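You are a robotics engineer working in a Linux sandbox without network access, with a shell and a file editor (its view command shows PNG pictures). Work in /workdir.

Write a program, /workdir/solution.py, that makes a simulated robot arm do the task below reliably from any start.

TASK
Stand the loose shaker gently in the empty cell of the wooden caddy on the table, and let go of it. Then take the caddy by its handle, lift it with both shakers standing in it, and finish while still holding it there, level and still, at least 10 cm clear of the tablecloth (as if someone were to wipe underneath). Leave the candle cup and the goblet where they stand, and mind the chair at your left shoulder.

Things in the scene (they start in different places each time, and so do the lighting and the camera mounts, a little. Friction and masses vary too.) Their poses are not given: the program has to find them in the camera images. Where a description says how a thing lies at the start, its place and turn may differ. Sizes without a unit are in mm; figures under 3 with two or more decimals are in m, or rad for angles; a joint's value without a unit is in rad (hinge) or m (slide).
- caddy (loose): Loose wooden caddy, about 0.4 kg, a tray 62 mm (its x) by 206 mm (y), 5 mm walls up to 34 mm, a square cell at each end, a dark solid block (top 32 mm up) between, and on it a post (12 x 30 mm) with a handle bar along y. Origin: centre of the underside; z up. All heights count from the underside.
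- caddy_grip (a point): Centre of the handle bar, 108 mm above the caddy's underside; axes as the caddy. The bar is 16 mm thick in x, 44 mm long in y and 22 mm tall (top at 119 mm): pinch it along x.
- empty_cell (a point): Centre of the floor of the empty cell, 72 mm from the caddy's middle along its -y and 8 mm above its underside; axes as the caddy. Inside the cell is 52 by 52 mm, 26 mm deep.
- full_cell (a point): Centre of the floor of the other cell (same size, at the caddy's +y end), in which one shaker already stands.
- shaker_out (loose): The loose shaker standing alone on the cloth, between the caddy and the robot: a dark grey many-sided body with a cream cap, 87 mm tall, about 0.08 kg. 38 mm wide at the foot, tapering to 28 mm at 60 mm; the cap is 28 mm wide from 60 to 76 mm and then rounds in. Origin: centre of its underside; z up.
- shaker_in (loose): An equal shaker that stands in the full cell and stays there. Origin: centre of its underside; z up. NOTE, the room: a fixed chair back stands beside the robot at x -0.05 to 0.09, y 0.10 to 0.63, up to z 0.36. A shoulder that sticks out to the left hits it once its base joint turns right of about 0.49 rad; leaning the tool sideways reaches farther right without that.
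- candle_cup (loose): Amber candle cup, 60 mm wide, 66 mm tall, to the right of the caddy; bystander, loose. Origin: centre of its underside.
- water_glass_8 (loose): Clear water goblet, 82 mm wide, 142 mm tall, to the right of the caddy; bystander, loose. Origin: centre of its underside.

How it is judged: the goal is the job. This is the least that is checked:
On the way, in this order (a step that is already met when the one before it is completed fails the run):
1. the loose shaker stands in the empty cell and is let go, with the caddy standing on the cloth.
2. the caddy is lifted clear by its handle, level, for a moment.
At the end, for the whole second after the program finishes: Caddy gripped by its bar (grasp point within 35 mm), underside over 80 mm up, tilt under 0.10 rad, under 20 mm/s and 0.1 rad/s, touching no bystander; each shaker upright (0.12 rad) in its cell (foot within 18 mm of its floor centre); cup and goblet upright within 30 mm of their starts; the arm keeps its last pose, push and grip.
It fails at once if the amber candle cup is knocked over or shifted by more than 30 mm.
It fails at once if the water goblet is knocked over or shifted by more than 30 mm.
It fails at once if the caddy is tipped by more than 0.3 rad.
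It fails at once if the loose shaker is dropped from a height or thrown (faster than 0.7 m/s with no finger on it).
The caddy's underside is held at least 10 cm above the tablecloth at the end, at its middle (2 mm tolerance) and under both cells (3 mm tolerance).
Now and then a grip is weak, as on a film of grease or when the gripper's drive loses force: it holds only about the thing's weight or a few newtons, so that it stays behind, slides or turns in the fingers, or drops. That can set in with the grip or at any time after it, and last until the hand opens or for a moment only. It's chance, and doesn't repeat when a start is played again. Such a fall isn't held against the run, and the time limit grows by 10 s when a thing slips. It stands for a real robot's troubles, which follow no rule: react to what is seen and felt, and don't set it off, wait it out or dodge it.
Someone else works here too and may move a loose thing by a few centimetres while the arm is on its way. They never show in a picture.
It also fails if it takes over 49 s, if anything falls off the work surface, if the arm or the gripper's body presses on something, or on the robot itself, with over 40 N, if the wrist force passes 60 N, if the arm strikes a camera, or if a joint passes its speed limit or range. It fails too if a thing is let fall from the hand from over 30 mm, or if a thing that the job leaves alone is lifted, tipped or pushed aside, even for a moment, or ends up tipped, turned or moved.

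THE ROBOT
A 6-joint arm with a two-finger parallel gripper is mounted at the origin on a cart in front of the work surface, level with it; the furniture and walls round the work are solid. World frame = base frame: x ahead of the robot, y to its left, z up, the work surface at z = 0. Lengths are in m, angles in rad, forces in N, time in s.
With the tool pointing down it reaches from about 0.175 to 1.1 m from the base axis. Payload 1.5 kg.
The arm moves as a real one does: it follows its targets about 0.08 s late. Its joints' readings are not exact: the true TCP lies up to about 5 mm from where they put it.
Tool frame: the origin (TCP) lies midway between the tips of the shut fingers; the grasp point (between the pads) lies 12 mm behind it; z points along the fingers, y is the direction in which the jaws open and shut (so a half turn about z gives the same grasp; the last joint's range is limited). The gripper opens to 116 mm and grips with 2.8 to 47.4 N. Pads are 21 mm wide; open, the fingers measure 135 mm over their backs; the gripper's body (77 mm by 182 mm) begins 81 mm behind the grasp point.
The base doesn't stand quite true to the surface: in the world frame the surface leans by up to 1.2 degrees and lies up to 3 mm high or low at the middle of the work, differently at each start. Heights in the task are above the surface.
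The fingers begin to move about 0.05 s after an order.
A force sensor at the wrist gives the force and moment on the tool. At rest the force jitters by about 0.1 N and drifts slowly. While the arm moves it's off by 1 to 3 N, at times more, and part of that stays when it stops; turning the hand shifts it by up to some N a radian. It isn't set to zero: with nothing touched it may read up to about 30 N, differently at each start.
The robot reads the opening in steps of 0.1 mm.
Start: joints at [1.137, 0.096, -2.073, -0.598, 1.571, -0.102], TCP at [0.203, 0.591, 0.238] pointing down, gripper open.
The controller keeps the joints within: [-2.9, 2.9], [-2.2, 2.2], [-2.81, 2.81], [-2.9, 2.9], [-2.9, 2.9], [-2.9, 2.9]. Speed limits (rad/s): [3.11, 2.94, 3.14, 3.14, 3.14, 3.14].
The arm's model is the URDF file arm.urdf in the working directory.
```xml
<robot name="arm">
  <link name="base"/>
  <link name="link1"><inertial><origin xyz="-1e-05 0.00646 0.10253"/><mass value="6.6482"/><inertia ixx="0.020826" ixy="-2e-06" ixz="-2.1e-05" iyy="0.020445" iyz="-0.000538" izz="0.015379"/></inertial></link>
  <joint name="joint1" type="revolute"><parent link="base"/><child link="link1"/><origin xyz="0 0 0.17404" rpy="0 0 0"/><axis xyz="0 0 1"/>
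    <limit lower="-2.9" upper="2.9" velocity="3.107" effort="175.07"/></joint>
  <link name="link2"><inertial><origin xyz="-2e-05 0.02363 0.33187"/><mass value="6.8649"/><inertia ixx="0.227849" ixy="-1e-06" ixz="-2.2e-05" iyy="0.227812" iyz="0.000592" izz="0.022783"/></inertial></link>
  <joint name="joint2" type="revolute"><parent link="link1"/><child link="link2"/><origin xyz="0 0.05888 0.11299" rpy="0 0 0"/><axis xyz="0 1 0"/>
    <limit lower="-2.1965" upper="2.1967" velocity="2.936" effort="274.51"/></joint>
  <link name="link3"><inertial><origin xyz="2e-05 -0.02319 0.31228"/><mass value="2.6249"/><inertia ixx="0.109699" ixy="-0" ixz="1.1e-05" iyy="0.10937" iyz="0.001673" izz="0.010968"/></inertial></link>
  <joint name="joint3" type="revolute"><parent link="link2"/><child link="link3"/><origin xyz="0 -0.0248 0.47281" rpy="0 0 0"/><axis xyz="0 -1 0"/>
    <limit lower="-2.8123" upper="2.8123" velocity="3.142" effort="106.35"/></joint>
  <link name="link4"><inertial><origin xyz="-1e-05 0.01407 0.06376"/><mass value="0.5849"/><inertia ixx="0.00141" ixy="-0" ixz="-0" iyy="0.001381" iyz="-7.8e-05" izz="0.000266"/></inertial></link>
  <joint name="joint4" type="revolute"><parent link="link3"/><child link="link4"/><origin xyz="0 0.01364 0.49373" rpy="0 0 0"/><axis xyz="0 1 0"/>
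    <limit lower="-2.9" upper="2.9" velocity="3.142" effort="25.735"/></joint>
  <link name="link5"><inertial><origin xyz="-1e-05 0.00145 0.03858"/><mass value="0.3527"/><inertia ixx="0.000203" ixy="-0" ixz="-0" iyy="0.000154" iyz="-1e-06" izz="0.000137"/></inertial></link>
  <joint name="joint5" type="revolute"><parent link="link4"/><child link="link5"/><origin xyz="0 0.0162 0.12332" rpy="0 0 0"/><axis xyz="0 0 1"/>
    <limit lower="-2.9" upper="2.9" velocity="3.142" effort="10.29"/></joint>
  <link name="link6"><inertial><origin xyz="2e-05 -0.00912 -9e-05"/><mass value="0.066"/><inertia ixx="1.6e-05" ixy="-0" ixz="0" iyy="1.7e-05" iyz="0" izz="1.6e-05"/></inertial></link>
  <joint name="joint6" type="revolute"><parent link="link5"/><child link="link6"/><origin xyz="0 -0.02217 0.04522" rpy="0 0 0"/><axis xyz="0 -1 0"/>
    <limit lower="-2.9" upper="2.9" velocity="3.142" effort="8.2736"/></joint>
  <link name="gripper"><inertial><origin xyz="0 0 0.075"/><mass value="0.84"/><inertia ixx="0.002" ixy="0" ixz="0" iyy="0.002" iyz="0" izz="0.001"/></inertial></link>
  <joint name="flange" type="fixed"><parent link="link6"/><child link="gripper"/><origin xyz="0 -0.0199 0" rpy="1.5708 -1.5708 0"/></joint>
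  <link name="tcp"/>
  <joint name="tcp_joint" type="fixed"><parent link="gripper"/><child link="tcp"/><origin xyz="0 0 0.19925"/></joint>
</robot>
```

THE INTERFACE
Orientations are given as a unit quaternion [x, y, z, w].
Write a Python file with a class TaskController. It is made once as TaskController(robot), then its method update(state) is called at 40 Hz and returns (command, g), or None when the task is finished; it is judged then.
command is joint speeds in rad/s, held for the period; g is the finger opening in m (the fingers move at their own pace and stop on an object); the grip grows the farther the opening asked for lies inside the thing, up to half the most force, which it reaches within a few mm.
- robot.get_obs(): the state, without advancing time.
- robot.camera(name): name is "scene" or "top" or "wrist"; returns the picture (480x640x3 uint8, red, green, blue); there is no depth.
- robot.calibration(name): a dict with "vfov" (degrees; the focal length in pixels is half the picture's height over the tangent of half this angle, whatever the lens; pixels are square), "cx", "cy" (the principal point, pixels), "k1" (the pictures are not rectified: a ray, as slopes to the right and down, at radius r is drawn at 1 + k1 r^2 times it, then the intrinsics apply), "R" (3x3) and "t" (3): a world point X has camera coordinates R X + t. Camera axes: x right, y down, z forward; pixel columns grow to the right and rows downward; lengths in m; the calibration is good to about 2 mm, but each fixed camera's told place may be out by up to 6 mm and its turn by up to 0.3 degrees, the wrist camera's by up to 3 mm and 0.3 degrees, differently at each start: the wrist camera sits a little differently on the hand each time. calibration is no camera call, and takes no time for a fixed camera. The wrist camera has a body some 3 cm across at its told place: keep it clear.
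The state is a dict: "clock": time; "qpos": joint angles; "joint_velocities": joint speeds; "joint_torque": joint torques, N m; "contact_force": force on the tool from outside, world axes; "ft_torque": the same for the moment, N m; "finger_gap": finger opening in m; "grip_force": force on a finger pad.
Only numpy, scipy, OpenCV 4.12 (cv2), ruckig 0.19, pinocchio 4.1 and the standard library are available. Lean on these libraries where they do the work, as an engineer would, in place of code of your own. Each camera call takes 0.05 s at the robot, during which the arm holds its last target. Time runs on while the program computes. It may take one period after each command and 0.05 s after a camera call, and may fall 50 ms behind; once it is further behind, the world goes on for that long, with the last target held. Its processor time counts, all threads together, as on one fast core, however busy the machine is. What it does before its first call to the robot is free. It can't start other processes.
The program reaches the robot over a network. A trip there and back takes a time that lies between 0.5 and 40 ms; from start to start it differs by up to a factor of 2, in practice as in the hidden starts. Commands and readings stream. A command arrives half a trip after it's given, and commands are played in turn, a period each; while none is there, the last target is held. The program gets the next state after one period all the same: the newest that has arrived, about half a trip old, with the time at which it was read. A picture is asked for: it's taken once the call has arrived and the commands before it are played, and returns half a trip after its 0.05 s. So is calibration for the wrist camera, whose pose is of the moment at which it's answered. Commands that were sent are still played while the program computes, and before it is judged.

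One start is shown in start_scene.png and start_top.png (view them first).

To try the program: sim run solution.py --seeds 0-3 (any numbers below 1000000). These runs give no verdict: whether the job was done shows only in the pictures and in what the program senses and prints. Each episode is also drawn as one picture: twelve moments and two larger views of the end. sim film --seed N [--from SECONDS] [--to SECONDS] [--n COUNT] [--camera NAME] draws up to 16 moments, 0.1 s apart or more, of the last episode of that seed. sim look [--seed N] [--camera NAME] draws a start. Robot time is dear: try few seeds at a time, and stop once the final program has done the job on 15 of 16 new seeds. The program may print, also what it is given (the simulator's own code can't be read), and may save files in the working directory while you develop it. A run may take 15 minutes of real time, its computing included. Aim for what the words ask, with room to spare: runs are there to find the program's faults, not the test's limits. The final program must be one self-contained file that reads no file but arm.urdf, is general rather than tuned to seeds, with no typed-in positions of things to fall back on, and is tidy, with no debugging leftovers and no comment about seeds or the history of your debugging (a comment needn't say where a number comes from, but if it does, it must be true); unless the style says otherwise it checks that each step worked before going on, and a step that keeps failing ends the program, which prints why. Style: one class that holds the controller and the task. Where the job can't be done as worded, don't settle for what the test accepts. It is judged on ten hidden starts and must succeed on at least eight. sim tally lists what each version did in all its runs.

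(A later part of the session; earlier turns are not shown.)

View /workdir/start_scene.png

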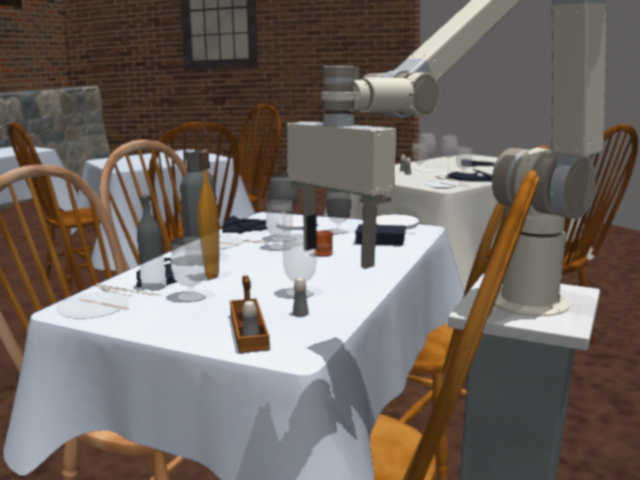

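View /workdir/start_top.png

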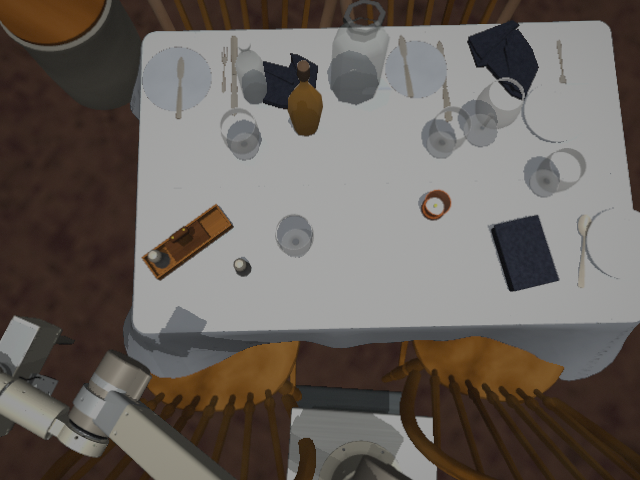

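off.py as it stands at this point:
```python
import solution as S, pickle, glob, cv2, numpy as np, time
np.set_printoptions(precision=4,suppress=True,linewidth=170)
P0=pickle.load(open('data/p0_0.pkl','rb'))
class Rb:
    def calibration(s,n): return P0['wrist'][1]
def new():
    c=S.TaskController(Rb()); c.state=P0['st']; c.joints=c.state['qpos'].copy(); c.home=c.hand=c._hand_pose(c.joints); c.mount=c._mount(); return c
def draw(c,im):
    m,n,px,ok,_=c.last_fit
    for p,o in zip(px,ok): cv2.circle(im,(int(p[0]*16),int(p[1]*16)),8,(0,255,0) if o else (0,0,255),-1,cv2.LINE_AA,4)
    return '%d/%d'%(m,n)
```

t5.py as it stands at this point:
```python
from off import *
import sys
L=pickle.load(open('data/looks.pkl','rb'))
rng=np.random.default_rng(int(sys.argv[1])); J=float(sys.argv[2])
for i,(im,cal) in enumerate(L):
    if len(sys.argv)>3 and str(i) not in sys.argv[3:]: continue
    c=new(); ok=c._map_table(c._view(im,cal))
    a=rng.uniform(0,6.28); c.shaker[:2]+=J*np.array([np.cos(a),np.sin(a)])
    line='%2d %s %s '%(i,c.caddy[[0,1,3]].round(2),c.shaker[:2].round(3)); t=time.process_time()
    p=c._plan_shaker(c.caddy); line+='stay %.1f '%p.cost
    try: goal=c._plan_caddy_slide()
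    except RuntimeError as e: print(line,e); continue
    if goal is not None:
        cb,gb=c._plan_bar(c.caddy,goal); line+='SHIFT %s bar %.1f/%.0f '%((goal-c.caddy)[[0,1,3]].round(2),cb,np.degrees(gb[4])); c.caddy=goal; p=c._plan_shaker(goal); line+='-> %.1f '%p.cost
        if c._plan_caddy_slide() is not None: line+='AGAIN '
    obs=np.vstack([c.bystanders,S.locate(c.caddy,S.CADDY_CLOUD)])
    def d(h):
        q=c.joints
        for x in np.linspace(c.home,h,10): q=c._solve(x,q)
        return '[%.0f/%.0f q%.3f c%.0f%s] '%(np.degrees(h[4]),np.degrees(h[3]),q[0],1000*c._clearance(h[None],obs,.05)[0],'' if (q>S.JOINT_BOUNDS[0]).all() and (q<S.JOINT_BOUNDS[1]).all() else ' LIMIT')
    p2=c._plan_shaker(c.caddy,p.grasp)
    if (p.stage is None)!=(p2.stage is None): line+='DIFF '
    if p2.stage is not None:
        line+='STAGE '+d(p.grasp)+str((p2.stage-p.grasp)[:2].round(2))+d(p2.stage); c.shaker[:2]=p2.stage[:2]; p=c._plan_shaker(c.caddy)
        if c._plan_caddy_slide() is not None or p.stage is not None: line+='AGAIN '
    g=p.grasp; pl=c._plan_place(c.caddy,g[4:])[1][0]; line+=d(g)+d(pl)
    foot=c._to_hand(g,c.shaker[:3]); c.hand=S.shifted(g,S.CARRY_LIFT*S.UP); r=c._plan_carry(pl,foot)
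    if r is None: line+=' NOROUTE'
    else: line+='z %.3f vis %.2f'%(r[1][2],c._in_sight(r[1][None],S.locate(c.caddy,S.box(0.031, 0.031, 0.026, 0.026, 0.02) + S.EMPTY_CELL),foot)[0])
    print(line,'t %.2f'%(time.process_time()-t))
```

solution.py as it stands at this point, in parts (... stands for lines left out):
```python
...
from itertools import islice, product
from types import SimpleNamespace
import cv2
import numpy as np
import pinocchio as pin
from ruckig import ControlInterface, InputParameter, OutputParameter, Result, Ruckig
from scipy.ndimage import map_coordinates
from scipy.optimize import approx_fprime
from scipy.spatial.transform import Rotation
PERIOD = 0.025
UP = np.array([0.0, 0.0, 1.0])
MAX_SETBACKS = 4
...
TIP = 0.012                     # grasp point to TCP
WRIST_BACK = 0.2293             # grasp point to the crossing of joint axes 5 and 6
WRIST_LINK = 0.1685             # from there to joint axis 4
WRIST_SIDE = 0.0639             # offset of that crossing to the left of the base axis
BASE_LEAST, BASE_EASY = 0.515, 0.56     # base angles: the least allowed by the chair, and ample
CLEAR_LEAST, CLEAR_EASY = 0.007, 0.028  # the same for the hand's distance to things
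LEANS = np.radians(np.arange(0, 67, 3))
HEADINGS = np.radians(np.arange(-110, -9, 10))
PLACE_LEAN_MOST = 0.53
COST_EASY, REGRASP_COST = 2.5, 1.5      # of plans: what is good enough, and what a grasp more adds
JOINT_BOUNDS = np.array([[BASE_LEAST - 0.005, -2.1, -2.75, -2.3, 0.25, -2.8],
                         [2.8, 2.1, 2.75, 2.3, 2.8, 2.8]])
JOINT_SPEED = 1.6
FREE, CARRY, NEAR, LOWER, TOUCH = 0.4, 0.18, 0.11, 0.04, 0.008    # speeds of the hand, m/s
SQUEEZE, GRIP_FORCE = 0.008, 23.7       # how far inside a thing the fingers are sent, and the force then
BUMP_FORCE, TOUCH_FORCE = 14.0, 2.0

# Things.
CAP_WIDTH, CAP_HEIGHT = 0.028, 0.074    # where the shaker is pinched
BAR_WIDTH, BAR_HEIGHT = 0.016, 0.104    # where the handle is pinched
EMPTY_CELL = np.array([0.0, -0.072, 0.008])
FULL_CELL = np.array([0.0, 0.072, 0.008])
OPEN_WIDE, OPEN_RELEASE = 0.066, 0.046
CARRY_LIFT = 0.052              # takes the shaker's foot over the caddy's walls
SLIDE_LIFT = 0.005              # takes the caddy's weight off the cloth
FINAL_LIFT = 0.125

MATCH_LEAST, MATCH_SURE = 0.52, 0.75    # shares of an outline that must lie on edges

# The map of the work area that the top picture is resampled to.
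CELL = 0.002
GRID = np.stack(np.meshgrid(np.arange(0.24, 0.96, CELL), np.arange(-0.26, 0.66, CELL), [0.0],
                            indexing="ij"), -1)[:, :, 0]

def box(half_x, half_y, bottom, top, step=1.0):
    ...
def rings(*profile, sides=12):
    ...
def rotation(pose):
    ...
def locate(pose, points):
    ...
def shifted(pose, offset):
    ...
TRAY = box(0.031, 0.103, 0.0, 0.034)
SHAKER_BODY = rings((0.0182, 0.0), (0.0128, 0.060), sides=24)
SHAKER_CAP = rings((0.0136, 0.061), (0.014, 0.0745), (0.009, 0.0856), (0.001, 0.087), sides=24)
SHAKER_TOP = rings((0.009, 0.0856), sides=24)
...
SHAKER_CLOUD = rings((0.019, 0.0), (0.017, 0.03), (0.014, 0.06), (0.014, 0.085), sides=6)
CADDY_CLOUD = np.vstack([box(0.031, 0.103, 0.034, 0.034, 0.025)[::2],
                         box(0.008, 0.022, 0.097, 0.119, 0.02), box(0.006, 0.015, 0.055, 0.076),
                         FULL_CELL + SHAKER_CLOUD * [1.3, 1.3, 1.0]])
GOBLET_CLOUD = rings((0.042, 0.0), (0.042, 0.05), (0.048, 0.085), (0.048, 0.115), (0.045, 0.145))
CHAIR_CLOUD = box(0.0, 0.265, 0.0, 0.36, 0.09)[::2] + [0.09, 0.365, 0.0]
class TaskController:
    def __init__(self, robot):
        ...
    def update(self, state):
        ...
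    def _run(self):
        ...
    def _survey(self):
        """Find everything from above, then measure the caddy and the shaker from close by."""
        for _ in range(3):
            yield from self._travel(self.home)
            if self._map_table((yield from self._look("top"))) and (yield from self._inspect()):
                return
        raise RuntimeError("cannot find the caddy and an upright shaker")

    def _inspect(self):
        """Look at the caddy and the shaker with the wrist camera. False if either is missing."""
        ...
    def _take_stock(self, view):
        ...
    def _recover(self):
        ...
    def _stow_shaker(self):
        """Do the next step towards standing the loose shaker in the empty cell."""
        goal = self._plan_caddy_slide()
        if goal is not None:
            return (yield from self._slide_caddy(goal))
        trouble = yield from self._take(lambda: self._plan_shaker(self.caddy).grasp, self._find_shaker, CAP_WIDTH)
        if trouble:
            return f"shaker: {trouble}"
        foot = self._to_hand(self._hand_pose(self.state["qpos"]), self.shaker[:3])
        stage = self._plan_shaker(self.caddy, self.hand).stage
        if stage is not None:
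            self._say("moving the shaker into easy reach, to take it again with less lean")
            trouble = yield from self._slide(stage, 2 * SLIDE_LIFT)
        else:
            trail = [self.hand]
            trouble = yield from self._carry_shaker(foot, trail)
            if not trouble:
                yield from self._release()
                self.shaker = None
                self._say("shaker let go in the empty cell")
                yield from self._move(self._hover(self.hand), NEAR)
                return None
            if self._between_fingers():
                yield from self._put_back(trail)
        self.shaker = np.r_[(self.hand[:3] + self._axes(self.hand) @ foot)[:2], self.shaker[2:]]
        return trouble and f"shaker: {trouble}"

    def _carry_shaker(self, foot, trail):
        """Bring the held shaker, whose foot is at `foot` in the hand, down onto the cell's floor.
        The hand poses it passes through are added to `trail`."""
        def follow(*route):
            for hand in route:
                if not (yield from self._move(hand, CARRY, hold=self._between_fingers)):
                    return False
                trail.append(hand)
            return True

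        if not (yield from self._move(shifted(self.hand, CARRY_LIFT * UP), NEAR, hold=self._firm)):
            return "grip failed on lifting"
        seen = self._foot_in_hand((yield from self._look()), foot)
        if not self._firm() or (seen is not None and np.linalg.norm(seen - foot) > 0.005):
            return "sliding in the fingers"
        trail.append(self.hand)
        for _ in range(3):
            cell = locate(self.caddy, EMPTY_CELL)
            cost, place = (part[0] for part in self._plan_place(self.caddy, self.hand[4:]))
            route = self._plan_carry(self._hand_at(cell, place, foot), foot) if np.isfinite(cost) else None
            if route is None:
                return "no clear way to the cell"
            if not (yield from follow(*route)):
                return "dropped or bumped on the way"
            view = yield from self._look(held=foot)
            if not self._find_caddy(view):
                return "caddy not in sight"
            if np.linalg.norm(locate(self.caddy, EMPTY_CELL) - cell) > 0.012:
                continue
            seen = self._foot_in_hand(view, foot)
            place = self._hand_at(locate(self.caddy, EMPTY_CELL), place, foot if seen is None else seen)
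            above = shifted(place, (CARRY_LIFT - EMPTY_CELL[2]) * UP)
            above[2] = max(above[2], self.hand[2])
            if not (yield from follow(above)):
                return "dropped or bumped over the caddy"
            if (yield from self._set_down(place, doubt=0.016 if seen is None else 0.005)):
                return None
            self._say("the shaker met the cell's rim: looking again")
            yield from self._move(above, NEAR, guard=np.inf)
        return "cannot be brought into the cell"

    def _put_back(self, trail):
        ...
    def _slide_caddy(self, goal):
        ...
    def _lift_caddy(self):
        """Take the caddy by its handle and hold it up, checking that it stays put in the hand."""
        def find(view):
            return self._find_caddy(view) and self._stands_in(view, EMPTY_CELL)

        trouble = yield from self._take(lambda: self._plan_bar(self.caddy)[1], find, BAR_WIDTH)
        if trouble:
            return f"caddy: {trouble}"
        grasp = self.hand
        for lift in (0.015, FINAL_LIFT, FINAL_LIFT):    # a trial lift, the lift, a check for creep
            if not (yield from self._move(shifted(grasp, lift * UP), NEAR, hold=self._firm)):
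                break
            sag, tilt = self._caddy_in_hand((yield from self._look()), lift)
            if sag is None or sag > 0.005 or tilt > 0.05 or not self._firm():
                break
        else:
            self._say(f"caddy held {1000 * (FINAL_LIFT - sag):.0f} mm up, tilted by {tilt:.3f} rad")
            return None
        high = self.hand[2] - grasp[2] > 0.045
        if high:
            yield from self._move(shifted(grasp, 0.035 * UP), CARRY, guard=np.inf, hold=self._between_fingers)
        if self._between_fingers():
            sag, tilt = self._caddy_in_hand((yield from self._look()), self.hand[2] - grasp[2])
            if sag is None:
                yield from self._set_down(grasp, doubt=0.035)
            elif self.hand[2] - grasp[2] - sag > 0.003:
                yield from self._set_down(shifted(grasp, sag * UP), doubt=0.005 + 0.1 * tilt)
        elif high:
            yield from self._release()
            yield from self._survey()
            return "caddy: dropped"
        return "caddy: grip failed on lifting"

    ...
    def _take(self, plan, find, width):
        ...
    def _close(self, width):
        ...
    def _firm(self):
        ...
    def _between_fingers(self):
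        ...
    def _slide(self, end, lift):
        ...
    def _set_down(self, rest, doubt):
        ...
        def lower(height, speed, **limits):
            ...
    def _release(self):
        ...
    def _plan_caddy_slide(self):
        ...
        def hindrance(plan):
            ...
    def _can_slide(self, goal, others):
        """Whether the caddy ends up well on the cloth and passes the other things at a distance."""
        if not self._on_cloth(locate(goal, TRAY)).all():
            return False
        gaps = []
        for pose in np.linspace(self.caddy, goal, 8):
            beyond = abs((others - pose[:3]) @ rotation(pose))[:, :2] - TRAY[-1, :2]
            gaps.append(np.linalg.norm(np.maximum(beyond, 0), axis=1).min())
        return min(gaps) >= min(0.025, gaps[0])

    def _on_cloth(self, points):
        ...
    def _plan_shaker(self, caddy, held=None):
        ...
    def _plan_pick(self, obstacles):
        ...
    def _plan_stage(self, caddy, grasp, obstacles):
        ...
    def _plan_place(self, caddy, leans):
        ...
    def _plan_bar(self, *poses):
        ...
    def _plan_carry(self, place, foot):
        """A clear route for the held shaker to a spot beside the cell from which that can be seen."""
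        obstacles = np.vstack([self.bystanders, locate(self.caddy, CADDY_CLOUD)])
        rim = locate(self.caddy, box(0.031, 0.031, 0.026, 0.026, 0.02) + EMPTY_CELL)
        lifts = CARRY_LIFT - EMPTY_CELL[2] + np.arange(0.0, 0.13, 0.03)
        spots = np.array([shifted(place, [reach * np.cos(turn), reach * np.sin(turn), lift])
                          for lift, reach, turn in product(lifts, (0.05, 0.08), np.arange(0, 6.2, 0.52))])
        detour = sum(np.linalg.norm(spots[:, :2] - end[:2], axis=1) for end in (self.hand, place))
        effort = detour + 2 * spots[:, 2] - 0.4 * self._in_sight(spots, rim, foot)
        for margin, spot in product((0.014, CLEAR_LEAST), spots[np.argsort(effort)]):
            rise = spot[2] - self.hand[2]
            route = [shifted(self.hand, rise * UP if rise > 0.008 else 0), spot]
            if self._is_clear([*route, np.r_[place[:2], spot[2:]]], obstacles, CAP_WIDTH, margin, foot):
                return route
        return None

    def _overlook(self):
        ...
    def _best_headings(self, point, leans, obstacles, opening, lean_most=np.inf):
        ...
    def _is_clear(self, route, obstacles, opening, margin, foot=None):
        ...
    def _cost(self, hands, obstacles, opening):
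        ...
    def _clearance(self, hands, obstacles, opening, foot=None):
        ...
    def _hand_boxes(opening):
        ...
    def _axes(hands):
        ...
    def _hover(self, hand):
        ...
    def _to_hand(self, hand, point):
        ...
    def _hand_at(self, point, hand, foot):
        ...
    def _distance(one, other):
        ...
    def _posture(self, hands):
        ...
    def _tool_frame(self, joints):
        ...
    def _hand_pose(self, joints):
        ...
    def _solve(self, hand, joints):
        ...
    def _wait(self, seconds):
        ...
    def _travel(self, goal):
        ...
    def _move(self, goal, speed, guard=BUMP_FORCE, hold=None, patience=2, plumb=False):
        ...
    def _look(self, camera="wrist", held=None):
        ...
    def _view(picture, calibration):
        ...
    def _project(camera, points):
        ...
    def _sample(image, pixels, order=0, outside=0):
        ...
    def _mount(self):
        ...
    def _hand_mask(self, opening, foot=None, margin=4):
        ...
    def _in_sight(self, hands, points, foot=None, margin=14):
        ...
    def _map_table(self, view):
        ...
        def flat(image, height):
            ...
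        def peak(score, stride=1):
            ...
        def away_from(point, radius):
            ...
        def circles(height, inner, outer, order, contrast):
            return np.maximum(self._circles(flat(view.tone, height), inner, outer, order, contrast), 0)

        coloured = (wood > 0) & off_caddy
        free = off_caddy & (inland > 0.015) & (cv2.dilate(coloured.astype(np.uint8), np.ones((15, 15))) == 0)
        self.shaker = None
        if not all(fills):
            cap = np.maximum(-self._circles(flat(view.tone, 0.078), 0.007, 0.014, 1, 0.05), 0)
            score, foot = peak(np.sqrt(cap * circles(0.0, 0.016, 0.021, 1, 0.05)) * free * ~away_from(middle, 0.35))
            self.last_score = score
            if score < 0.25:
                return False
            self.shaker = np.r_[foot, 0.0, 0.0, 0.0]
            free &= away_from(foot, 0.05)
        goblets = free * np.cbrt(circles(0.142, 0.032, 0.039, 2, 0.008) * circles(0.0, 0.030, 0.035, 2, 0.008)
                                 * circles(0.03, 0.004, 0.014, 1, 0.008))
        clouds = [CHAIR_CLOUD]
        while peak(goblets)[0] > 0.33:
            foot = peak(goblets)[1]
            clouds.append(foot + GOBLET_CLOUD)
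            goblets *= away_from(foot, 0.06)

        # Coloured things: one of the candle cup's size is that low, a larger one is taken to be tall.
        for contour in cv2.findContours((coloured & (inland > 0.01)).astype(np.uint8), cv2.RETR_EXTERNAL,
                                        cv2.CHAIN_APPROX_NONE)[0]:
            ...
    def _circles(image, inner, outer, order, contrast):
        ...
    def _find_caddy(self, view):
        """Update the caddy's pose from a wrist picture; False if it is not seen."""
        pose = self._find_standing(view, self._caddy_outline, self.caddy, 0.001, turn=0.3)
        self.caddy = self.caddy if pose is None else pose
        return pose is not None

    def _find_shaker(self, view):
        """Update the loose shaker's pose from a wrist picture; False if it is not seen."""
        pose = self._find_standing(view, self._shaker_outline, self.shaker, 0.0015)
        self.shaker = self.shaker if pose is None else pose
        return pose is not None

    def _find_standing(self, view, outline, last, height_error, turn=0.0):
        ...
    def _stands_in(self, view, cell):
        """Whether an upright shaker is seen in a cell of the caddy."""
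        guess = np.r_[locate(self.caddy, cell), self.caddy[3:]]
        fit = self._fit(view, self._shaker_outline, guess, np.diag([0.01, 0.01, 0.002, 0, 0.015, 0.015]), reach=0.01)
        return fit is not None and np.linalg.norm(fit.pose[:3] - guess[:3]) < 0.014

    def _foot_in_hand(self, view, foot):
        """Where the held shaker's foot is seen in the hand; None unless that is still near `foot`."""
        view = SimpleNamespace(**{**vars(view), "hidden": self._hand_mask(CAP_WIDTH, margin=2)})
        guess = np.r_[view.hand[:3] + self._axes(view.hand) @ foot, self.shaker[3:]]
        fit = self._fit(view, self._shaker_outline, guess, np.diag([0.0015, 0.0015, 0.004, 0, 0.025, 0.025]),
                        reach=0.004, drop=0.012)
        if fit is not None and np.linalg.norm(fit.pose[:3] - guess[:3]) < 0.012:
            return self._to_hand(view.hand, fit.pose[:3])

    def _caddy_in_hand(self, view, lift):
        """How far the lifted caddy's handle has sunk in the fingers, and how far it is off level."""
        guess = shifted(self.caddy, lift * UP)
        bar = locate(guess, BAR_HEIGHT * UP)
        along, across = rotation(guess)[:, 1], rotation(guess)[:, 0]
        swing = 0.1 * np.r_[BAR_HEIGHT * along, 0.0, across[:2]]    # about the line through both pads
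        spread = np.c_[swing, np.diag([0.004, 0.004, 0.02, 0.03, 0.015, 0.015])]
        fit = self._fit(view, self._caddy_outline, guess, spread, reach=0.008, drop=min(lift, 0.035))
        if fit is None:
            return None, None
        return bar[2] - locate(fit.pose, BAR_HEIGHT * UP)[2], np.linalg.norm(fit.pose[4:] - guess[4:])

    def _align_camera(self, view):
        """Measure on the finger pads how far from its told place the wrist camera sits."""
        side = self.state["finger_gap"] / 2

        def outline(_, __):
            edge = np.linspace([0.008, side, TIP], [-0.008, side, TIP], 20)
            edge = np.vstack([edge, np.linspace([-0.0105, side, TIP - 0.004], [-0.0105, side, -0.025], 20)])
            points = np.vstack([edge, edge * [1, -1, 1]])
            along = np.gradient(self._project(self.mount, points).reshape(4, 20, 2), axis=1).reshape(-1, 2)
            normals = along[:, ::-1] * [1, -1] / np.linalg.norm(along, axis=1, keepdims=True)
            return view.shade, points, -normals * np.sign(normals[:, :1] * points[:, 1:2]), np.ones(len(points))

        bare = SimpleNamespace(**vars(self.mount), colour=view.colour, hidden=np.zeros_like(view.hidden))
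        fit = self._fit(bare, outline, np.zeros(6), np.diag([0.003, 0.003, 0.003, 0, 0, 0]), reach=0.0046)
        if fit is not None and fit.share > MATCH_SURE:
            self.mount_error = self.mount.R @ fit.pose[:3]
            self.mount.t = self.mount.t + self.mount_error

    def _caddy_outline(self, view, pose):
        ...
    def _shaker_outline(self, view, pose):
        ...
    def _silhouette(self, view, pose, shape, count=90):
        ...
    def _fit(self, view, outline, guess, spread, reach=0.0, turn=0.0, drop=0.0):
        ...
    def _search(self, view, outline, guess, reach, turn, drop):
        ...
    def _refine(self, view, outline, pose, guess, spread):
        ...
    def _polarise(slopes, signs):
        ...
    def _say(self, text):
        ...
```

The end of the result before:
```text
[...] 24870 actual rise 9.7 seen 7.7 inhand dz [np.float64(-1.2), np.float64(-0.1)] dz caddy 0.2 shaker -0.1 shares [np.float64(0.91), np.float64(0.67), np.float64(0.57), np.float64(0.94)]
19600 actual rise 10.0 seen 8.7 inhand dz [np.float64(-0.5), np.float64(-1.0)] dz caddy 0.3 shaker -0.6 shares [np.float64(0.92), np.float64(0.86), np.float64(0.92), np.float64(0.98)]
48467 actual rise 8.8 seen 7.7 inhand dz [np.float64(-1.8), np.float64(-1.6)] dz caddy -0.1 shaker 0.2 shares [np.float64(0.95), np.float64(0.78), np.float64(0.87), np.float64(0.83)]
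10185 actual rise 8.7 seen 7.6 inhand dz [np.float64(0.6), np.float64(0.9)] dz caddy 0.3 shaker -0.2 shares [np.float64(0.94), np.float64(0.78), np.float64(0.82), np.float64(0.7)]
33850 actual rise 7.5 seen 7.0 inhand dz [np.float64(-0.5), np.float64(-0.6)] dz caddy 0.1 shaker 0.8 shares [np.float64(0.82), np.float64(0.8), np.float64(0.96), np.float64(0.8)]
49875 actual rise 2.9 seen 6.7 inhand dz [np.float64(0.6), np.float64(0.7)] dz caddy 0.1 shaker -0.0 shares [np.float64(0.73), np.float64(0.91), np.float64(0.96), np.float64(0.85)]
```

```bash
cd /workdir; cat > loc.py <<'E'
from off import *
import sys
for t in sys.argv[1:]:
    d=pickle.load(open(f'data/r_{t}.pkl','rb')); c=new(); L=d['log']
    tl=[float(e.split()[0]) for e in d['ev'] if 'let go in' in e][0]
    i=max(i for i,l in enumerate(L) if l[0]['clock']<tl and l[2]<.03)+1
    F=L[i][0]['contact_force']-L[i-14][0]['contact_force']; M=L[i][0]['ft_torque']-L[i-14][0]['ft_torque']
    h=c._hand_pose(L[i][0]['qpos']); A=c._axes(h); o=h[:3]-.18725*A[:,2]
    p=o+np.cross(F,M)/(F@F); p=p+F*(h[2]-.074-p[2])/F[2]
    print(t,F,M,'line of action at foot level, from grasp point',(p-h[:3])*1000)
E
python3 loc.py 49725 24870 19600 48467 10185 33850 49875; sim film --seed 31 --from 23.9 --to 24.9 --n 4 --camera scene
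```

```text
49725 [-1.8558 -1.3433  9.7108] [-0.7915  0.0012 -0.1632] line of action at foot level, from grasp point [  4.4367   4.2258 -74.    ]
24870 [0.6671 1.1635 3.9571] [-0.036  -0.4276  0.0535] line of action at foot level, from grasp point [  9.4501 -35.8298 -74.    ]
19600 [-0.661  -0.7927  6.3411] [-0.3679 -0.1403 -0.0632] line of action at foot level, from grasp point [ -1.8459   2.5993 -74.    ]
48467 [-1.3243 -1.0509  5.9935] [-0.4693 -0.0328 -0.1169] line of action at foot level, from grasp point [ 17.4947  16.6945 -74.    ]
10185 [-3.211  -1.9105 14.1424] [-1.1139  0.7761 -0.1757] line of action at foot level, from grasp point [ -5.0197   2.7511 -74.    ]
33850 [-2.9813 -0.7952 13.9821] [-1.1555  0.4987 -0.2491] line of action at foot level, from grasp point [ -5.2306  -5.8201 -74.    ]
49875 [-2.3948 -0.6413  9.1414] [-0.9434  0.0982 -0.2679] line of action at foot level, from grasp point [ 10.0561 -13.1004 -74.    ]
picture: /workdir/pics/part_1_31.png
```

```bash
cd /workdir; sed -i 's/doubt=0.016 if seen is None else 0.005/doubt=0.016 if seen is None else 0.007/' solution.py; cat > summ.py <<'E'
from off import *
import sys,re
for t in re.findall(r'tag (\d+)',open(sys.argv[1]).read()):
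    d=pickle.load(open(f'data/r_{t}.pkl','rb')); F=d['fits']
    ok=lambda k:[max(f['shares']) for f in F if f['kind']==k and f['pose'] is not None]
    bad=[(round(f['t'],1),f['kind'][1],max(f['shares'])) for f in F if f['pose'] is None]
    inc=[f for f in F if f['k'].get('reach')==.01 and f['pose'] is not None]
    off=((inc[-1]['pose']-inc[-1]['guess'])[:2]@S.rotation(inc[-1]['guess'])[:2,:2]*1000).round(1) if inc else None
    print(t,'min shares',min(ok('_caddy_outline')),min(ok('_shaker_outline')),'unseen',bad,'offset in cell',off,'min q1 %.3f'%min(l[0]['qpos'][0] for l in d['log']))
E
sim run dbg.py --seeds 100-107 > o.txt; grep -v drawn o.txt; python3 summ.py o.txt
```

```text
seed 100: ran (19.92 s, 0.87 s of it while the program computed)
  peaks (forces smoothed over 0.04 s; joint_speed as a share of its limit): {'wrist_N': 8.46, 'joint_speed': 0.41}
  printed:
     11.6 s  set down 7.0 N -0.3
     11.8 s  shaker let go in the empty cell
     18.6 s  caddy held 128 mm up, tilted by 0.003 rad
     18.6 s  done: holding the caddy with both shakers
    tag 70574
seed 101: ran (19.26 s, 0.64 s of it while the program computed)
  peaks (forces smoothed over 0.04 s; joint_speed as a share of its limit): {'wrist_N': 7.06, 'joint_speed': 0.47}
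  printed:
     10.9 s  set down 7.9 N 4.6
     11.1 s  shaker let go in the empty cell
     18.0 s  caddy held 128 mm up, tilted by 0.005 rad
     18.0 s  done: holding the caddy with both shakers
    tag 10504
seed 102: ran (24.93 s, 0.74 s of it while the program computed)
  peaks (forces smoothed over 0.04 s; joint_speed as a share of its limit): {'wrist_N': 8.85, 'joint_speed': 0.38}; upsets: ['shaker_out was moved 26 mm at 1.9 s']
  printed:
      5.8 s  moving the shaker into easy reach, to take it again with less lean
      8.4 s  set down 9.9 N 0.2
     16.6 s  set down 7.6 N 0.6
     16.8 s  shaker let go in the empty cell
     23.6 s  caddy held 127 mm up, tilted by 0.002 rad
     23.6 s  done: holding the caddy with both shakers
    tag 63727
seed 103: ran (33.67 s, 0.92 s of it while the program computed)
  peaks (forces smoothed over 0.04 s; joint_speed as a share of its limit): {'wrist_N': 10.0, 'joint_speed': 0.51}; upsets: ['shaker_out was moved 18 mm at 3.2 s']
  printed:
      2.5 s  moving the caddy over, to get its cell into easy reach
      8.3 s  set down 4.3 N 2.3
     14.1 s  moving the shaker into easy reach, to take it again with less lean
     16.6 s  set down 11.0 N 0.1
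     25.2 s  set down 7.3 N -3.6
     25.4 s  shaker let go in the empty cell
     32.4 s  caddy held 127 mm up, tilted by 0.009 rad
     32.4 s  done: holding the caddy with both shakers
    tag 55141
seed 104: ran (20.07 s, 0.9 s of it while the program computed)
  peaks (forces smoothed over 0.04 s; joint_speed as a share of its limit): {'wrist_N': 7.67, 'joint_speed': 0.42}
  printed:
     11.7 s  set down 8.4 N 0.9
     11.9 s  shaker let go in the empty cell
     18.8 s  caddy held 128 mm up, tilted by 0.003 rad
     18.8 s  done: holding the caddy with both shakers
    tag 59238
seed 105: ran (21.97 s, 0.67 s of it while the program computed)
  peaks (forces smoothed over 0.04 s; joint_speed as a share of its limit): {'wrist_N': 9.21, 'joint_speed': 0.51}; upsets: ['shaker_out was moved 29 mm at 2.8 s']
  printed:
     13.0 s  set down 10.0 N -0.3
     13.2 s  shaker let go in the empty cell
     20.7 s  caddy held 127 mm up, tilted by 0.007 rad
     20.7 s  done: holding the caddy with both shakers
    tag 88013
seed 106: ran (20.23 s, 0.65 s of it while the program computed)
  peaks (forces smoothed over 0.04 s; joint_speed as a share of its limit): {'wrist_N': 6.67, 'joint_speed': 0.5}
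  printed:
     11.9 s  set down 6.9 N 1.8
     12.1 s  shaker let go in the empty cell
     18.9 s  caddy held 128 mm up, tilted by 0.002 rad
     18.9 s  done: holding the caddy with both shakers
    tag 64690
seed 107: ran (20.67 s, 0.68 s of it while the program computed)
  peaks (forces smoothed over 0.04 s; joint_speed as a share of its limit): {'wrist_N': 6.98, 'joint_speed': 0.5}
  printed:
     12.2 s  set down 5.6 N 0.6
     12.4 s  shaker let go in the empty cell
     19.4 s  caddy held 127 mm up, tilted by 0.006 rad
     19.4 s  done: holding the caddy with both shakers
    tag 37626
8 run
70574 min shares 0.91 0.7 unseen [(2.3, 's', 0.25)] offset in cell [-0.4  1.1] min q1 0.558
10504 min shares 0.76 0.75 unseen [(2.2, 's', 0.22)] offset in cell [1.1 1.8] min q1 0.557
63727 min shares 0.84 0.81 unseen [(2.3, 's', 0.16)] offset in cell [0.9 2. ] min q1 0.552
55141 min shares 0.93 0.71 unseen [(2.5, 's', 0.3)] offset in cell [1.2 0.5] min q1 0.555
59238 min shares 0.83 0.71 unseen [(2.2, 's', 0.18)] offset in cell [-0.1  1.5] min q1 0.556
88013 min shares 0.86 0.91 unseen [(2.1, 's', 0.2)] offset in cell [-1.5  0.4] min q1 0.559
64690 min shares 0.9 0.75 unseen [(2.4, 's', 0.32)] offset in cell [0.8 1.1] min q1 0.557
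37626 min shares 0.9 0.78 unseen [(2.5, 's', 0.26)] offset in cell [1.8 0.7] min q1 0.545
```

```bash
cd /workdir; export OMP_NUM_THREADS=1 OPENBLAS_NUM_THREADS=1; python3 - <<'E'
s=open('solution.py').read()
def rep(a,b,n=1):
    global s
    assert s.count(a)>=1,a
    s=s.replace(a,b)
def between(a,b,new):
    global s
    i=s.index(a); j=s.index(b,i); s=s[:i]+new+s[j:]
between('CARRY_LIFT = ','FINAL_LIFT','''SLIDE_LIFT = 0.005              # takes the caddy's weight off the cloth
LOW_LIFT = 0.014                # of the shaker's foot on its way across the cloth
WALL_LIFT = 0.044               # of its foot above the cell's floor, to pass over the walls
''')
rep("self._slide(stage, 2 * SLIDE_LIFT)","self._slide(stage, LOW_LIFT)")
rep("shifted(self.hand, CARRY_LIFT * UP), NEAR, hold=self._firm","shifted(self.hand, LOW_LIFT * UP), NEAR, hold=self._firm")
rep('''            above = shifted(place, (CARRY_LIFT - EMPTY_CELL[2]) * UP)
            above[2] = max(above[2], self.hand[2])
            if not (yield from follow(above)):''','''            above = shifted(place, max(WALL_LIFT, self.hand[2] - place[2]) * UP)
            if not (yield from follow(np.r_[self.hand[:2], above[2:]], above)):''')
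rep("lifts = CARRY_LIFT - EMPTY_CELL[2] + np.arange(0.0, 0.13, 0.03)","lifts = [LOW_LIFT - EMPTY_CELL[2], *np.arange(WALL_LIFT, 0.18, 0.03)]")
rep("product(lifts, (0.05, 0.08),","product(lifts, (0.055, 0.085),")
rep('''            if self._is_clear([*route, np.r_[place[:2], spot[2:]]], obstacles, CAP_WIDTH, margin, foot):''','''            above = shifted(place, max(WALL_LIFT, spot[2] - place[2]) * UP)
            if self._is_clear([*route, np.r_[spot[:2], above[2:]], above], obstacles, CAP_WIDTH, margin, foot):''')
rep("product((0.014, CLEAR_LEAST), spots","product((0.016, CLEAR_LEAST), spots")
rep("reach=0.004, drop=0.012)","reach=0.004, drop=0.016)")
rep("np.diag([0.0015, 0.0015, 0.004, 0, 0.025, 0.025])","np.diag([0.0015, 0.0015, 0.005, 0, 0.025, 0.025])")
rep("guess[:3]) < 0.012:","guess[:3]) < 0.018:")
rep('''            gaps.append(np.linalg.norm(np.maximum(beyond, 0), axis=1).min())
        return min(gaps) >= min(0.025, gaps[0])''','''            gaps.append(np.linalg.norm(np.maximum(beyond, 0), axis=1))
        return (np.array(gaps) >= np.minimum(0.04, 0.9 * gaps[0])).all()''')
rep('''            if self._map_table((yield from self._look("top"))) and (yield from self._inspect()):
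                return
''','''            if self._map_table((yield from self._look("top"))) and (yield from self._inspect()):
                error = (self.caddy[:3] - self.plane.origin) * [1, 1, 0]
                if np.linalg.norm(error) < 0.02:    # the top camera's error, not someone's push
                    self.bystanders = self.bystanders + error
                return
''')
between("        grasp = self.hand\n        for lift in (0.015","        elif high:",'''        grasp, closed, looks = self.hand, self._hand_pose(self.state["qpos"]), []
        for lift in (0.015, FINAL_LIFT, FINAL_LIFT):    # a trial lift, the lift, a check for creep
            if not (yield from self._move(shifted(grasp, lift * UP), NEAR, hold=self._firm)):
                break
            seen = self._caddy_in_hand((yield from self._look()), closed)
            if seen is None or seen.sag > 0.005 or seen.tilt > 0.05 or not self._firm():
                break
            looks.append(seen)
        if len(looks) == 3 and seen.sag - looks[1].sag < 0.001 and seen.tilt - looks[1].tilt < 0.01:
            self._say(f"caddy held {1000 * seen.height:.0f} mm up, tilted by {seen.tilt:.3f} rad")
            return None
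        high = self.hand[2] - grasp[2] > 0.045
        if high:
            yield from self._move(shifted(grasp, 0.035 * UP), CARRY, guard=np.inf, hold=self._between_fingers)
        if self._between_fingers():
            seen = self._caddy_in_hand((yield from self._look()), closed)
            if seen is None:
                yield from self._set_down(grasp, doubt=0.035)
            elif seen.height > 0.003:
                yield from self._set_down(shifted(grasp, seen.sag * UP), doubt=0.005 + 0.1 * seen.tilt)
''')
between("    def _caddy_in_hand(","    def _align_camera",'''    def _caddy_in_hand(self, view, closed):
        """The lifted caddy's height, how far it has sunk in the fingers since they closed at the
        hand pose `closed`, and how far it is off level; None if it is not seen there."""
        lift = view.hand[:3] - closed[:3]
        guess = shifted(self.caddy, lift)
        across, along, _ = rotation(guess).T
        swing = 0.1 * np.r_[BAR_HEIGHT * along, 0.0, across[:2]]    # about the line through both pads
        spread = np.c_[swing, np.diag([0.004, 0.004, 0.02, 0.03, 0.015, 0.015])]
        fit = self._fit(view, self._caddy_outline, guess, spread, reach=0.008, drop=np.clip(lift[2], 0, 0.035))
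        if fit is not None:
            sag = guess[2] - fit.pose[2]
            return SimpleNamespace(height=lift[2] - sag, sag=sag, tilt=np.linalg.norm(fit.pose[4:] - guess[4:]))

''')
rep("            self.last_score = score\n","            self.last_score = score, peak(np.sqrt(cap * circles(0.0, 0.016, 0.021, 1, 0.05)) * free * ~away_from(middle, 0.35) * away_from(foot, 0.03))[0]\n")
rep("        clouds = [CHAIR_CLOUD]\n","        clouds = [CHAIR_CLOUD]\n        self.gob = goblets.copy()\n")
open('solution.py','w').write(s)
s=open('t5.py').read()
rep("S.CARRY_LIFT","S.LOW_LIFT")
open('t5.py','w').write(s)
E
python3 t5.py 1 0.028; python3 - <<'E'
from off import *
L=pickle.load(open('data/looks.pkl','rb'))+[pickle.load(open(f,'rb'))['tops'][0] for f in glob.glob('data/r_*')]
for i,(im,cal) in enumerate(L):
    c=new(); c._map_table(c._view(im,cal)); g=c.gob; o=[]
    for _ in range(5):
        k=np.unravel_index(g.argmax(),g.shape); p=S.GRID[k]; o.append('%.2f%s'%(g[k],'*' if p[0]<.72 else ' ')); g=g*(np.linalg.norm(S.GRID-p,axis=-1)>.06)
    print(i,np.round(c.last_score,2),*o)
E
```

```text
 0 [0.53 0.41 0.15] [0.424 0.344] stay 0.1 [18/-60 q0.692 c46] [18/-80 q0.563 c27] z 0.088 vis 0.96 t 0.06
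 1 [0.52 0.38 0.79] [0.489 0.223] stay 2.7 STAGE [36/-60 q0.561 c35] [-0.04  0.04][36/-60 q0.665 c26] [21/-60 q0.566 c37] [21/-50 q0.551 c22] z 0.088 vis 0.96 t 0.17
 2 [0.6  0.29 0.23] [0.503 0.214] stay inf SHIFT [-0.08  0.08  0.4 ] bar 0.5/39 -> 3.3 STAGE [42/-70 q0.560 c28] [-0.1   0.02][42/-70 q0.699 c56] [24/-60 q0.588 c72] [24/-60 q0.549 c19] z 0.088 vis 0.84 t 0.39
 3 [0.51 0.38 0.87] [0.437 0.287] stay 0.3 [21/-50 q0.616 c28] [21/-50 q0.558 c23] z 0.088 vis 0.96 t 0.07
 4 [ 0.51  0.42 -0.09] [0.409 0.3  ] stay 0.1 [12/-60 q0.600 c42] [12/-80 q0.571 c27] z 0.088 vis 1.00 t 0.07
 5 [0.64 0.28 0.47] [0.449 0.267] stay inf SHIFT [-0.12  0.12  0.4 ] bar 0.7/45 -> 0.3 [18/-60 q0.550 c48] [18/-40 q0.562 c27] z 0.088 vis 0.96 t 0.15
 6 [0.46 0.34 0.47] [0.437 0.115] stay 3.7 STAGE [60/-60 q0.560 c40] [-0.06  0.1 ][60/-60 q0.814 c38] [24/-60 q0.586 c43] [24/-60 q0.559 c19] z 0.088 vis 0.96 t 0.21
 7 [0.49 0.42 0.07] [0.394 0.277] stay 0.1 [12/-60 q0.579 c51] [12/-70 q0.580 c27] z 0.088 vis 1.00 t 0.09
 8 [0.45 0.39 1.03] [0.389 0.245] stay 0.1 [18/-60 q0.577 c51] [18/-30 q0.599 c27] z 0.088 vis 0.96 t 0.05
 9 [0.45 0.44 1.27] [0.514 0.319] stay 0.2 [18/-60 q0.567 c44] [18/-20 q0.681 c27] z 0.088 vis 0.96 t 0.07
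10 [ 0.49  0.26 -0.09] [0.363 0.236] stay inf SHIFT [ 0.    0.12 -0.4 ] bar 0.4/36 -> 0.3 [15/-60 q0.566 c52] [15/-100 q0.566 c24] z 0.088 vis 1.00 t 0.13
11 [ 0.48  0.41 -0.17] [0.495 0.207] stay 2.7 STAGE [45/-80 q0.559 c27] [-0.06  0.04][45/-46 q0.714 c34] [21/-60 q0.554 c46] [21/-90 q0.625 c23] z 0.126 vis 0.84 t 0.23
12 [0.57 0.39 0.23] [0.529 0.257] stay 3.1 [30/-70 q0.535 c27] [30/-60 q0.571 c9] z 0.088 vis 0.96 t 0.56
13 [0.58 0.38 0.55] [0.551 0.181] stay 6.7 SHIFT [-0.04  0.04  0.  ] bar 0.1/12 -> 3.5 STAGE [60/-60 q0.552 c35] [-0.08  0.1 ][60/-60 q0.775 c30] [18/-60 q0.551 c43] [18/-60 q0.566 c27] z 0.088 vis 0.92 t 0.44
14 [0.5  0.42 1.03] [0.501 0.268] stay 1.0 [24/-60 q0.544 c55] [24/-40 q0.634 c19] z 0.088 vis 0.96 t 0.07
15 [0.54 0.38 0.47] [0.447 0.294] stay 0.7 [24/-60 q0.636 c30] [24/-60 q0.552 c19] z 0.088 vis 0.96 t 0.06
16 [0.53 0.38 0.15] [0.449 0.339] stay 0.6 [24/-60 q0.697 c33] [24/-70 q0.559 c19] z 0.088 vis 1.00 t 0.08
17 [0.48 0.36 0.55] [0.465 0.21 ] stay 2.7 STAGE [36/-60 q0.563 c34] [-0.06  0.02][36/-60 q0.666 c34] [21/-60 q0.556 c41] [21/-60 q0.559 c23] z 0.088 vis 0.92 t 0.25
18 [0.54 0.38 0.31] [0.44  0.273] stay 1.0 [24/-60 q0.611 c46] [24/-60 q0.546 c19] z 0.088 vis 0.96 t 0.05
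19 [0.54 0.42 0.47] [0.432 0.35 ] stay 0.1 [18/-60 q0.692 c45] [18/-60 q0.563 c27] z 0.088 vis 0.96 t 0.07
20 [0.52 0.29 0.55] [0.438 0.226] stay inf SHIFT [-0.08  0.08  0.4 ] bar 0.2/24 -> 1.2 [27/-60 q0.558 c46] [27/-50 q0.648 c14] z 0.088 vis 0.92 t 0.17
21 [ 0.54  0.34 -0.09] [0.403 0.241] stay 2.7 SHIFT [-0.04  0.04 -0.4 ] bar 0.1/21 -> 0.3 [18/-60 q0.555 c45] [18/-110 q0.562 c26] z 0.126 vis 0.92 t 0.22
22 [0.54 0.34 0.55] [0.43  0.293] stay 3.9 SHIFT [-0.04  0.04  0.4 ] bar 0.1/18 -> 0.3 [21/-40 q0.628 c31] [21/-40 q0.565 c22] z 0.088 vis 0.96 t 0.12
23 [0.48 0.39 0.55] [0.522 0.205] stay 2.9 STAGE [48/-60 q0.565 c41] [-0.12  0.02][48/-60 q0.735 c50] [21/-60 q0.549 c65] [21/-60 q0.601 c23] z 0.088 vis 0.92 t 0.17
24 [0.52 0.39 1.03] [0.385 0.245] stay 0.3 [21/-60 q0.606 c70] [21/-40 q0.561 c23] z 0.088 vis 0.96 t 0.05
25 [0.45 0.42 0.39] [0.414 0.236] stay 0.3 [21/-60 q0.558 c60] [21/-60 q0.659 c22] z 0.088 vis 0.92 t 0.08
26 [0.59 0.3  0.55] [0.409 0.175] stay inf SHIFT [-0.12  0.08  0.4 ] bar 0.3/33 -> 2.2 STAGE [36/-60 q0.564 c35] [-0.02  0.04][36/-60 q0.662 c58] [24/-60 q0.571 c62] [24/-40 q0.607 c19] z 0.088 vis 0.96 t 0.27
27 [0.43 0.36 0.95] [0.415 0.25 ] stay 0.2 [18/-60 q0.555 c31] [18/-40 q0.586 c27] z 0.088 vis 0.96 t 0.05
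28 [0.54 0.39 0.15] [0.481 0.316] stay 0.5 [21/-40 q0.608 c30] [21/-70 q0.553 c22] z 0.088 vis 1.00 t 0.05
29 [0.41 0.4  0.31] [0.523 0.265] stay 2.0 [30/-60 q0.555 c42] [30/-90 q0.700 c10] z 0.088 vis 1.00 t 0.06
30 [0.44 0.34 0.87] [0.348 0.271] stay 0.3 [18/-60 q0.676 c29] [18/-50 q0.552 c25] z 0.088 vis 0.96 t 0.06
31 [0.65 0.22 0.79] [0.467 0.181] stay inf SHIFT [-0.2   0.16  0.  ] bar 4.9/63 -> 2.6 STAGE [45/-60 q0.566 c49] [-0.06  0.06][45/-43 q0.742 c37] [21/-60 q0.572 c40] [21/-50 q0.615 c22] z 0.088 vis 0.96 t 0.24
32 [0.5  0.4  0.39] [0.358 0.212] stay 0.2 [18/-60 q0.552 c39] [18/-70 q0.569 c27] z 0.088 vis 0.96 t 0.05
33 [0.5  0.38 0.79] [0.473 0.186] stay 2.7 STAGE [45/-60 q0.570 c39] [-0.04  0.06][45/-60 q0.711 c31] [21/-60 q0.554 c45] [21/-50 q0.568 c22] z 0.088 vis 0.96 t 0.14
34 [0.52 0.41 0.71] [0.409 0.292] stay 0.1 [15/-60 q0.610 c63] [15/-60 q0.556 c27] z 0.088 vis 0.92 t 0.09
35 [0.59 0.28 1.03] [0.558 0.188] stay inf SHIFT [-0.12  0.16 -0.4 ] bar 0.6/45 -> 3.4 STAGE [60/-60 q0.555 c53] [-0.12  0.06][60/-60 q0.773 c28] [21/-60 q0.551 c84] [21/-60 q0.666 c22] z 0.088 vis 0.92 t 0.86
36 [0.42 0.34 0.31] [0.493 0.189] stay inf SHIFT [0.   0.04 0.  ] bar 0.0/3 -> 2.9 STAGE [45/-60 q0.553 c51] [-0.12  0.02][45/-60 q0.734 c27] [21/-60 q0.553 c49] [21/-70 q0.635 c23] z 0.088 vis 0.96 t 0.54
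37 [0.47 0.28 0.95] [0.444 0.131] stay inf SHIFT [-0.04  0.08  0.  ] bar 0.1/21 -> 3.3 STAGE [54/-60 q0.552 c50] [-0.08  0.08][54/-60 q0.800 c23] [21/-60 q0.568 c41] [21/-40 q0.606 c22] z 0.088 vis 0.96 t 0.24
38 [0.45 0.41 1.03] [0.387 0.323] stay 0.0 [6/-60 q0.616 c34] [6/-50 q0.571 c30] z 0.088 vis 0.96 t 0.06
39 [0.5  0.38 0.63] [0.418 0.351] stay 0.3 [21/-60 q0.729 c31] [21/-60 q0.564 c22] z 0.088 vis 0.92 t 0.10
40 [ 0.54  0.33 -0.01] [0.378 0.238] stay 3.2 SHIFT [-0.04  0.04 -0.4 ] bar 0.1/21 -> 0.3 [18/-60 q0.577 c44] [18/-100 q0.559 c23] z 0.088 vis 1.00 t 0.12
41 [0.46 0.36 1.11] [0.507 0.172] stay 4.2 STAGE [54/-60 q0.556 c35] [-0.16  0.02][54/-60 q0.798 c19] [21/-60 q0.551 c23] [21/-30 q0.578 c22] z 0.088 vis 0.96 t 0.25
42 [0.52 0.44 1.11] [0.481 0.211] stay 2.3 STAGE [39/-60 q0.567 c78] [-0.04  0.04][39/-60 q0.673 c79] [21/-60 q0.553 c98] [21/-30 q0.622 c22] z 0.088 vis 0.96 t 0.24
43 [0.52 0.32 1.03] [0.518 0.18 ] stay inf SHIFT [-0.04  0.04  0.4 ] bar 0.1/21 -> 3.8 STAGE [54/-60 q0.558 c31] [-0.16  0.02][54/-60 q0.793 c24] [21/-60 q0.553 c34] [21/-20 q0.564 c21] z 0.216 vis 1.00 t 0.49
44 [0.52 0.34 0.79] [0.521 0.176] stay 7.0 SHIFT [-0.04  0.04  0.4 ] bar 0.1/15 -> 3.4 STAGE [57/-60 q0.562 c35] [-0.12  0.06][57/-43 q0.812 c31] [21/-60 q0.572 c61] [21/-30 q0.591 c22] z 0.126 vis 0.52 t 0.46
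45 [0.56 0.3  0.47] [0.354 0.254] stay inf SHIFT [-0.12  0.08  0.  ] bar 0.3/30 -> 0.1 [15/-60 q0.612 c47] [15/-60 q0.571 c31] z 0.088 vis 1.00 t 0.18
46 [0.52 0.43 1.11] [0.382 0.334] stay 0.0 [9/-60 q0.663 c67] [9/-40 q0.558 c30] z 0.088 vis 0.96 t 0.10
47 [0.55 0.38 0.39] [0.456 0.226] stay 1.9 [27/-60 q0.539 c60] [27/-60 q0.565 c14] z 0.088 vis 0.96 t 0.08
0 [0.42 0.25] 0.56  0.53  0.51* 0.31  0.24 
1 [0.38 0.25] 0.61  0.57* 0.51  0.29  0.25 
2 [0.46 0.23] 0.63* 0.57  0.56  0.32  0.28 
3 [0.44 0.28] 0.59* 0.55  0.51  0.30  0.29 
4 [0.48 0.21] 0.49  0.47  0.45* 0.28  0.23 
5 [0.48 0.24] 0.53* 0.51  0.51  0.25  0.24 
6 [0.44 0.21] 0.54* 0.54  0.54  0.30  0.29 
7 [0.47 0.23] 0.63* 0.51  0.49  0.38  0.20 
8 [0.46 0.21] 0.52  0.49  0.48* 0.27  0.20 
9 [0.47 0.24] 0.61  0.60* 0.57  0.28  0.28 
10 [0.44 0.23] 0.56* 0.52  0.51  0.21  0.20 
11 [0.45 0.24] 0.59  0.57* 0.52  0.29  0.27 
12 [0.45 0.28] 0.53  0.52  0.51* 0.28  0.25 
13 [0.43 0.23] 0.62* 0.52  0.46  0.27  0.21*
14 [0.47 0.26] 0.64* 0.54  0.54  0.22  0.19 
15 [0.46 0.23] 0.54* 0.52  0.51  0.28  0.19 
16 [0.46 0.21] 0.60* 0.53  0.52  0.34  0.31 
17 [0.44 0.26] 0.60  0.56* 0.55  0.31  0.23 
18 [0.44 0.29] 0.68* 0.55  0.54  0.28  0.27 
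19 [0.43 0.25] 0.57* 0.53  0.53  0.22  0.20 
20 [0.32 0.26] 0.46  0.46* 0.38  0.31  0.21*
21 [0.38 0.22] 0.58* 0.56  0.52  0.27  0.26 
22 [0.44 0.19] 0.57* 0.52  0.49  0.31  0.22 
23 [0.48 0.22] 0.55  0.52* 0.50  0.28  0.27 
24 [0.45 0.26] 0.58* 0.57  0.51  0.29  0.25 
25 [0.42 0.23] 0.56* 0.50  0.49  0.27* 0.27 
26 [0.45 0.27] 0.62* 0.56  0.51  0.22  0.21 
27 [0.44 0.18] 0.58* 0.56  0.53  0.32  0.22 
28 [0.47 0.23] 0.58  0.55* 0.51  0.30  0.30 
29 [0.43 0.26] 0.61* 0.52  0.51  0.26  0.24 
30 [0.41 0.2 ] 0.57  0.56* 0.49  0.24  0.24 
31 [0.49 0.26] 0.59  0.55  0.54* 0.33  0.25 
32 [0.45 0.24] 0.54  0.54* 0.53  0.27  0.26 
33 [0.44 0.23] 0.50  0.47  0.46* 0.30  0.18 
34 [0.44 0.2 ] 0.50* 0.50  0.49  0.35  0.24 
35 [0.39 0.28] 0.60* 0.55  0.54  0.27  0.23*
36 [0.47 0.22] 0.53  0.52  0.51* 0.33  0.25 
37 [0.43 0.22] 0.57  0.51  0.51* 0.30  0.25 
38 [0.44 0.25] 0.59  0.58  0.56* 0.29  0.28 
39 [0.44 0.25] 0.56* 0.54  0.52  0.22  0.21 
40 [0.47 0.24] 0.62* 0.57  0.56  0.32  0.25 
41 [0.43 0.22] 0.58  0.55  0.51* 0.28  0.27 
42 [0.46 0.22] 0.62* 0.55  0.53  0.34  0.27 
43 [0.48 0.25] 0.54* 0.50  0.49  0.23  0.21*
44 [0.43 0.28] 0.59* 0.55  0.52  0.29  0.24 
45 [0.45 0.25] 0.56  0.54  0.49* 0.29  0.24 
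46 [0.48 0.28] 0.57* 0.53  0.51  0.24  0.24 
47 [0.48 0.23] 0.55* 0.54  0.52  0.40  0.27 
48 [0.49 0.25] 0.54* 0.52  0.50  0.23  0.21*
49 [0.44 0.22] 0.60* 0.60  0.57  0.28  0.23 
50 [0.43 0.27] 0.62* 0.57  0.55  0.27  0.23 
51 [0.46 0.2 ] 0.59* 0.54  0.54  0.26  0.25 
52 [0.51 0.23] 0.58  0.53* 0.52  0.33  0.27 
53 [0.41 0.2 ] 0.57* 0.51  0.46  0.33  0.24 
54 [0.41 0.27] 0.63* 0.58  0.58  0.29  0.26 
55 [0.44 0.24] 0.56  0.56  0.53* 0.30  0.23 
56 [0.47 0.21] 0.59* 0.56  0.54  0.30  0.24 
57 [0.45 0.25] 0.58  0.56  0.51* 0.32  0.26 
58 [0.5  0.22] 0.59  0.58  0.54* 0.28  0.26 
59 [0.46 0.23] 0.63* 0.57  0.56  0.32  0.28 
60 [0.45 0.24] 0.60* 0.59  0.56  0.27  0.22 
61 [0.43 0.3 ] 0.57* 0.55  0.53  0.27  0.24 
62 [0.44 0.26] 0.54  0.53  0.44* 0.32  0.19 
63 [0.48 0.23] 0.54  0.53  0.52* 0.31  0.25
```

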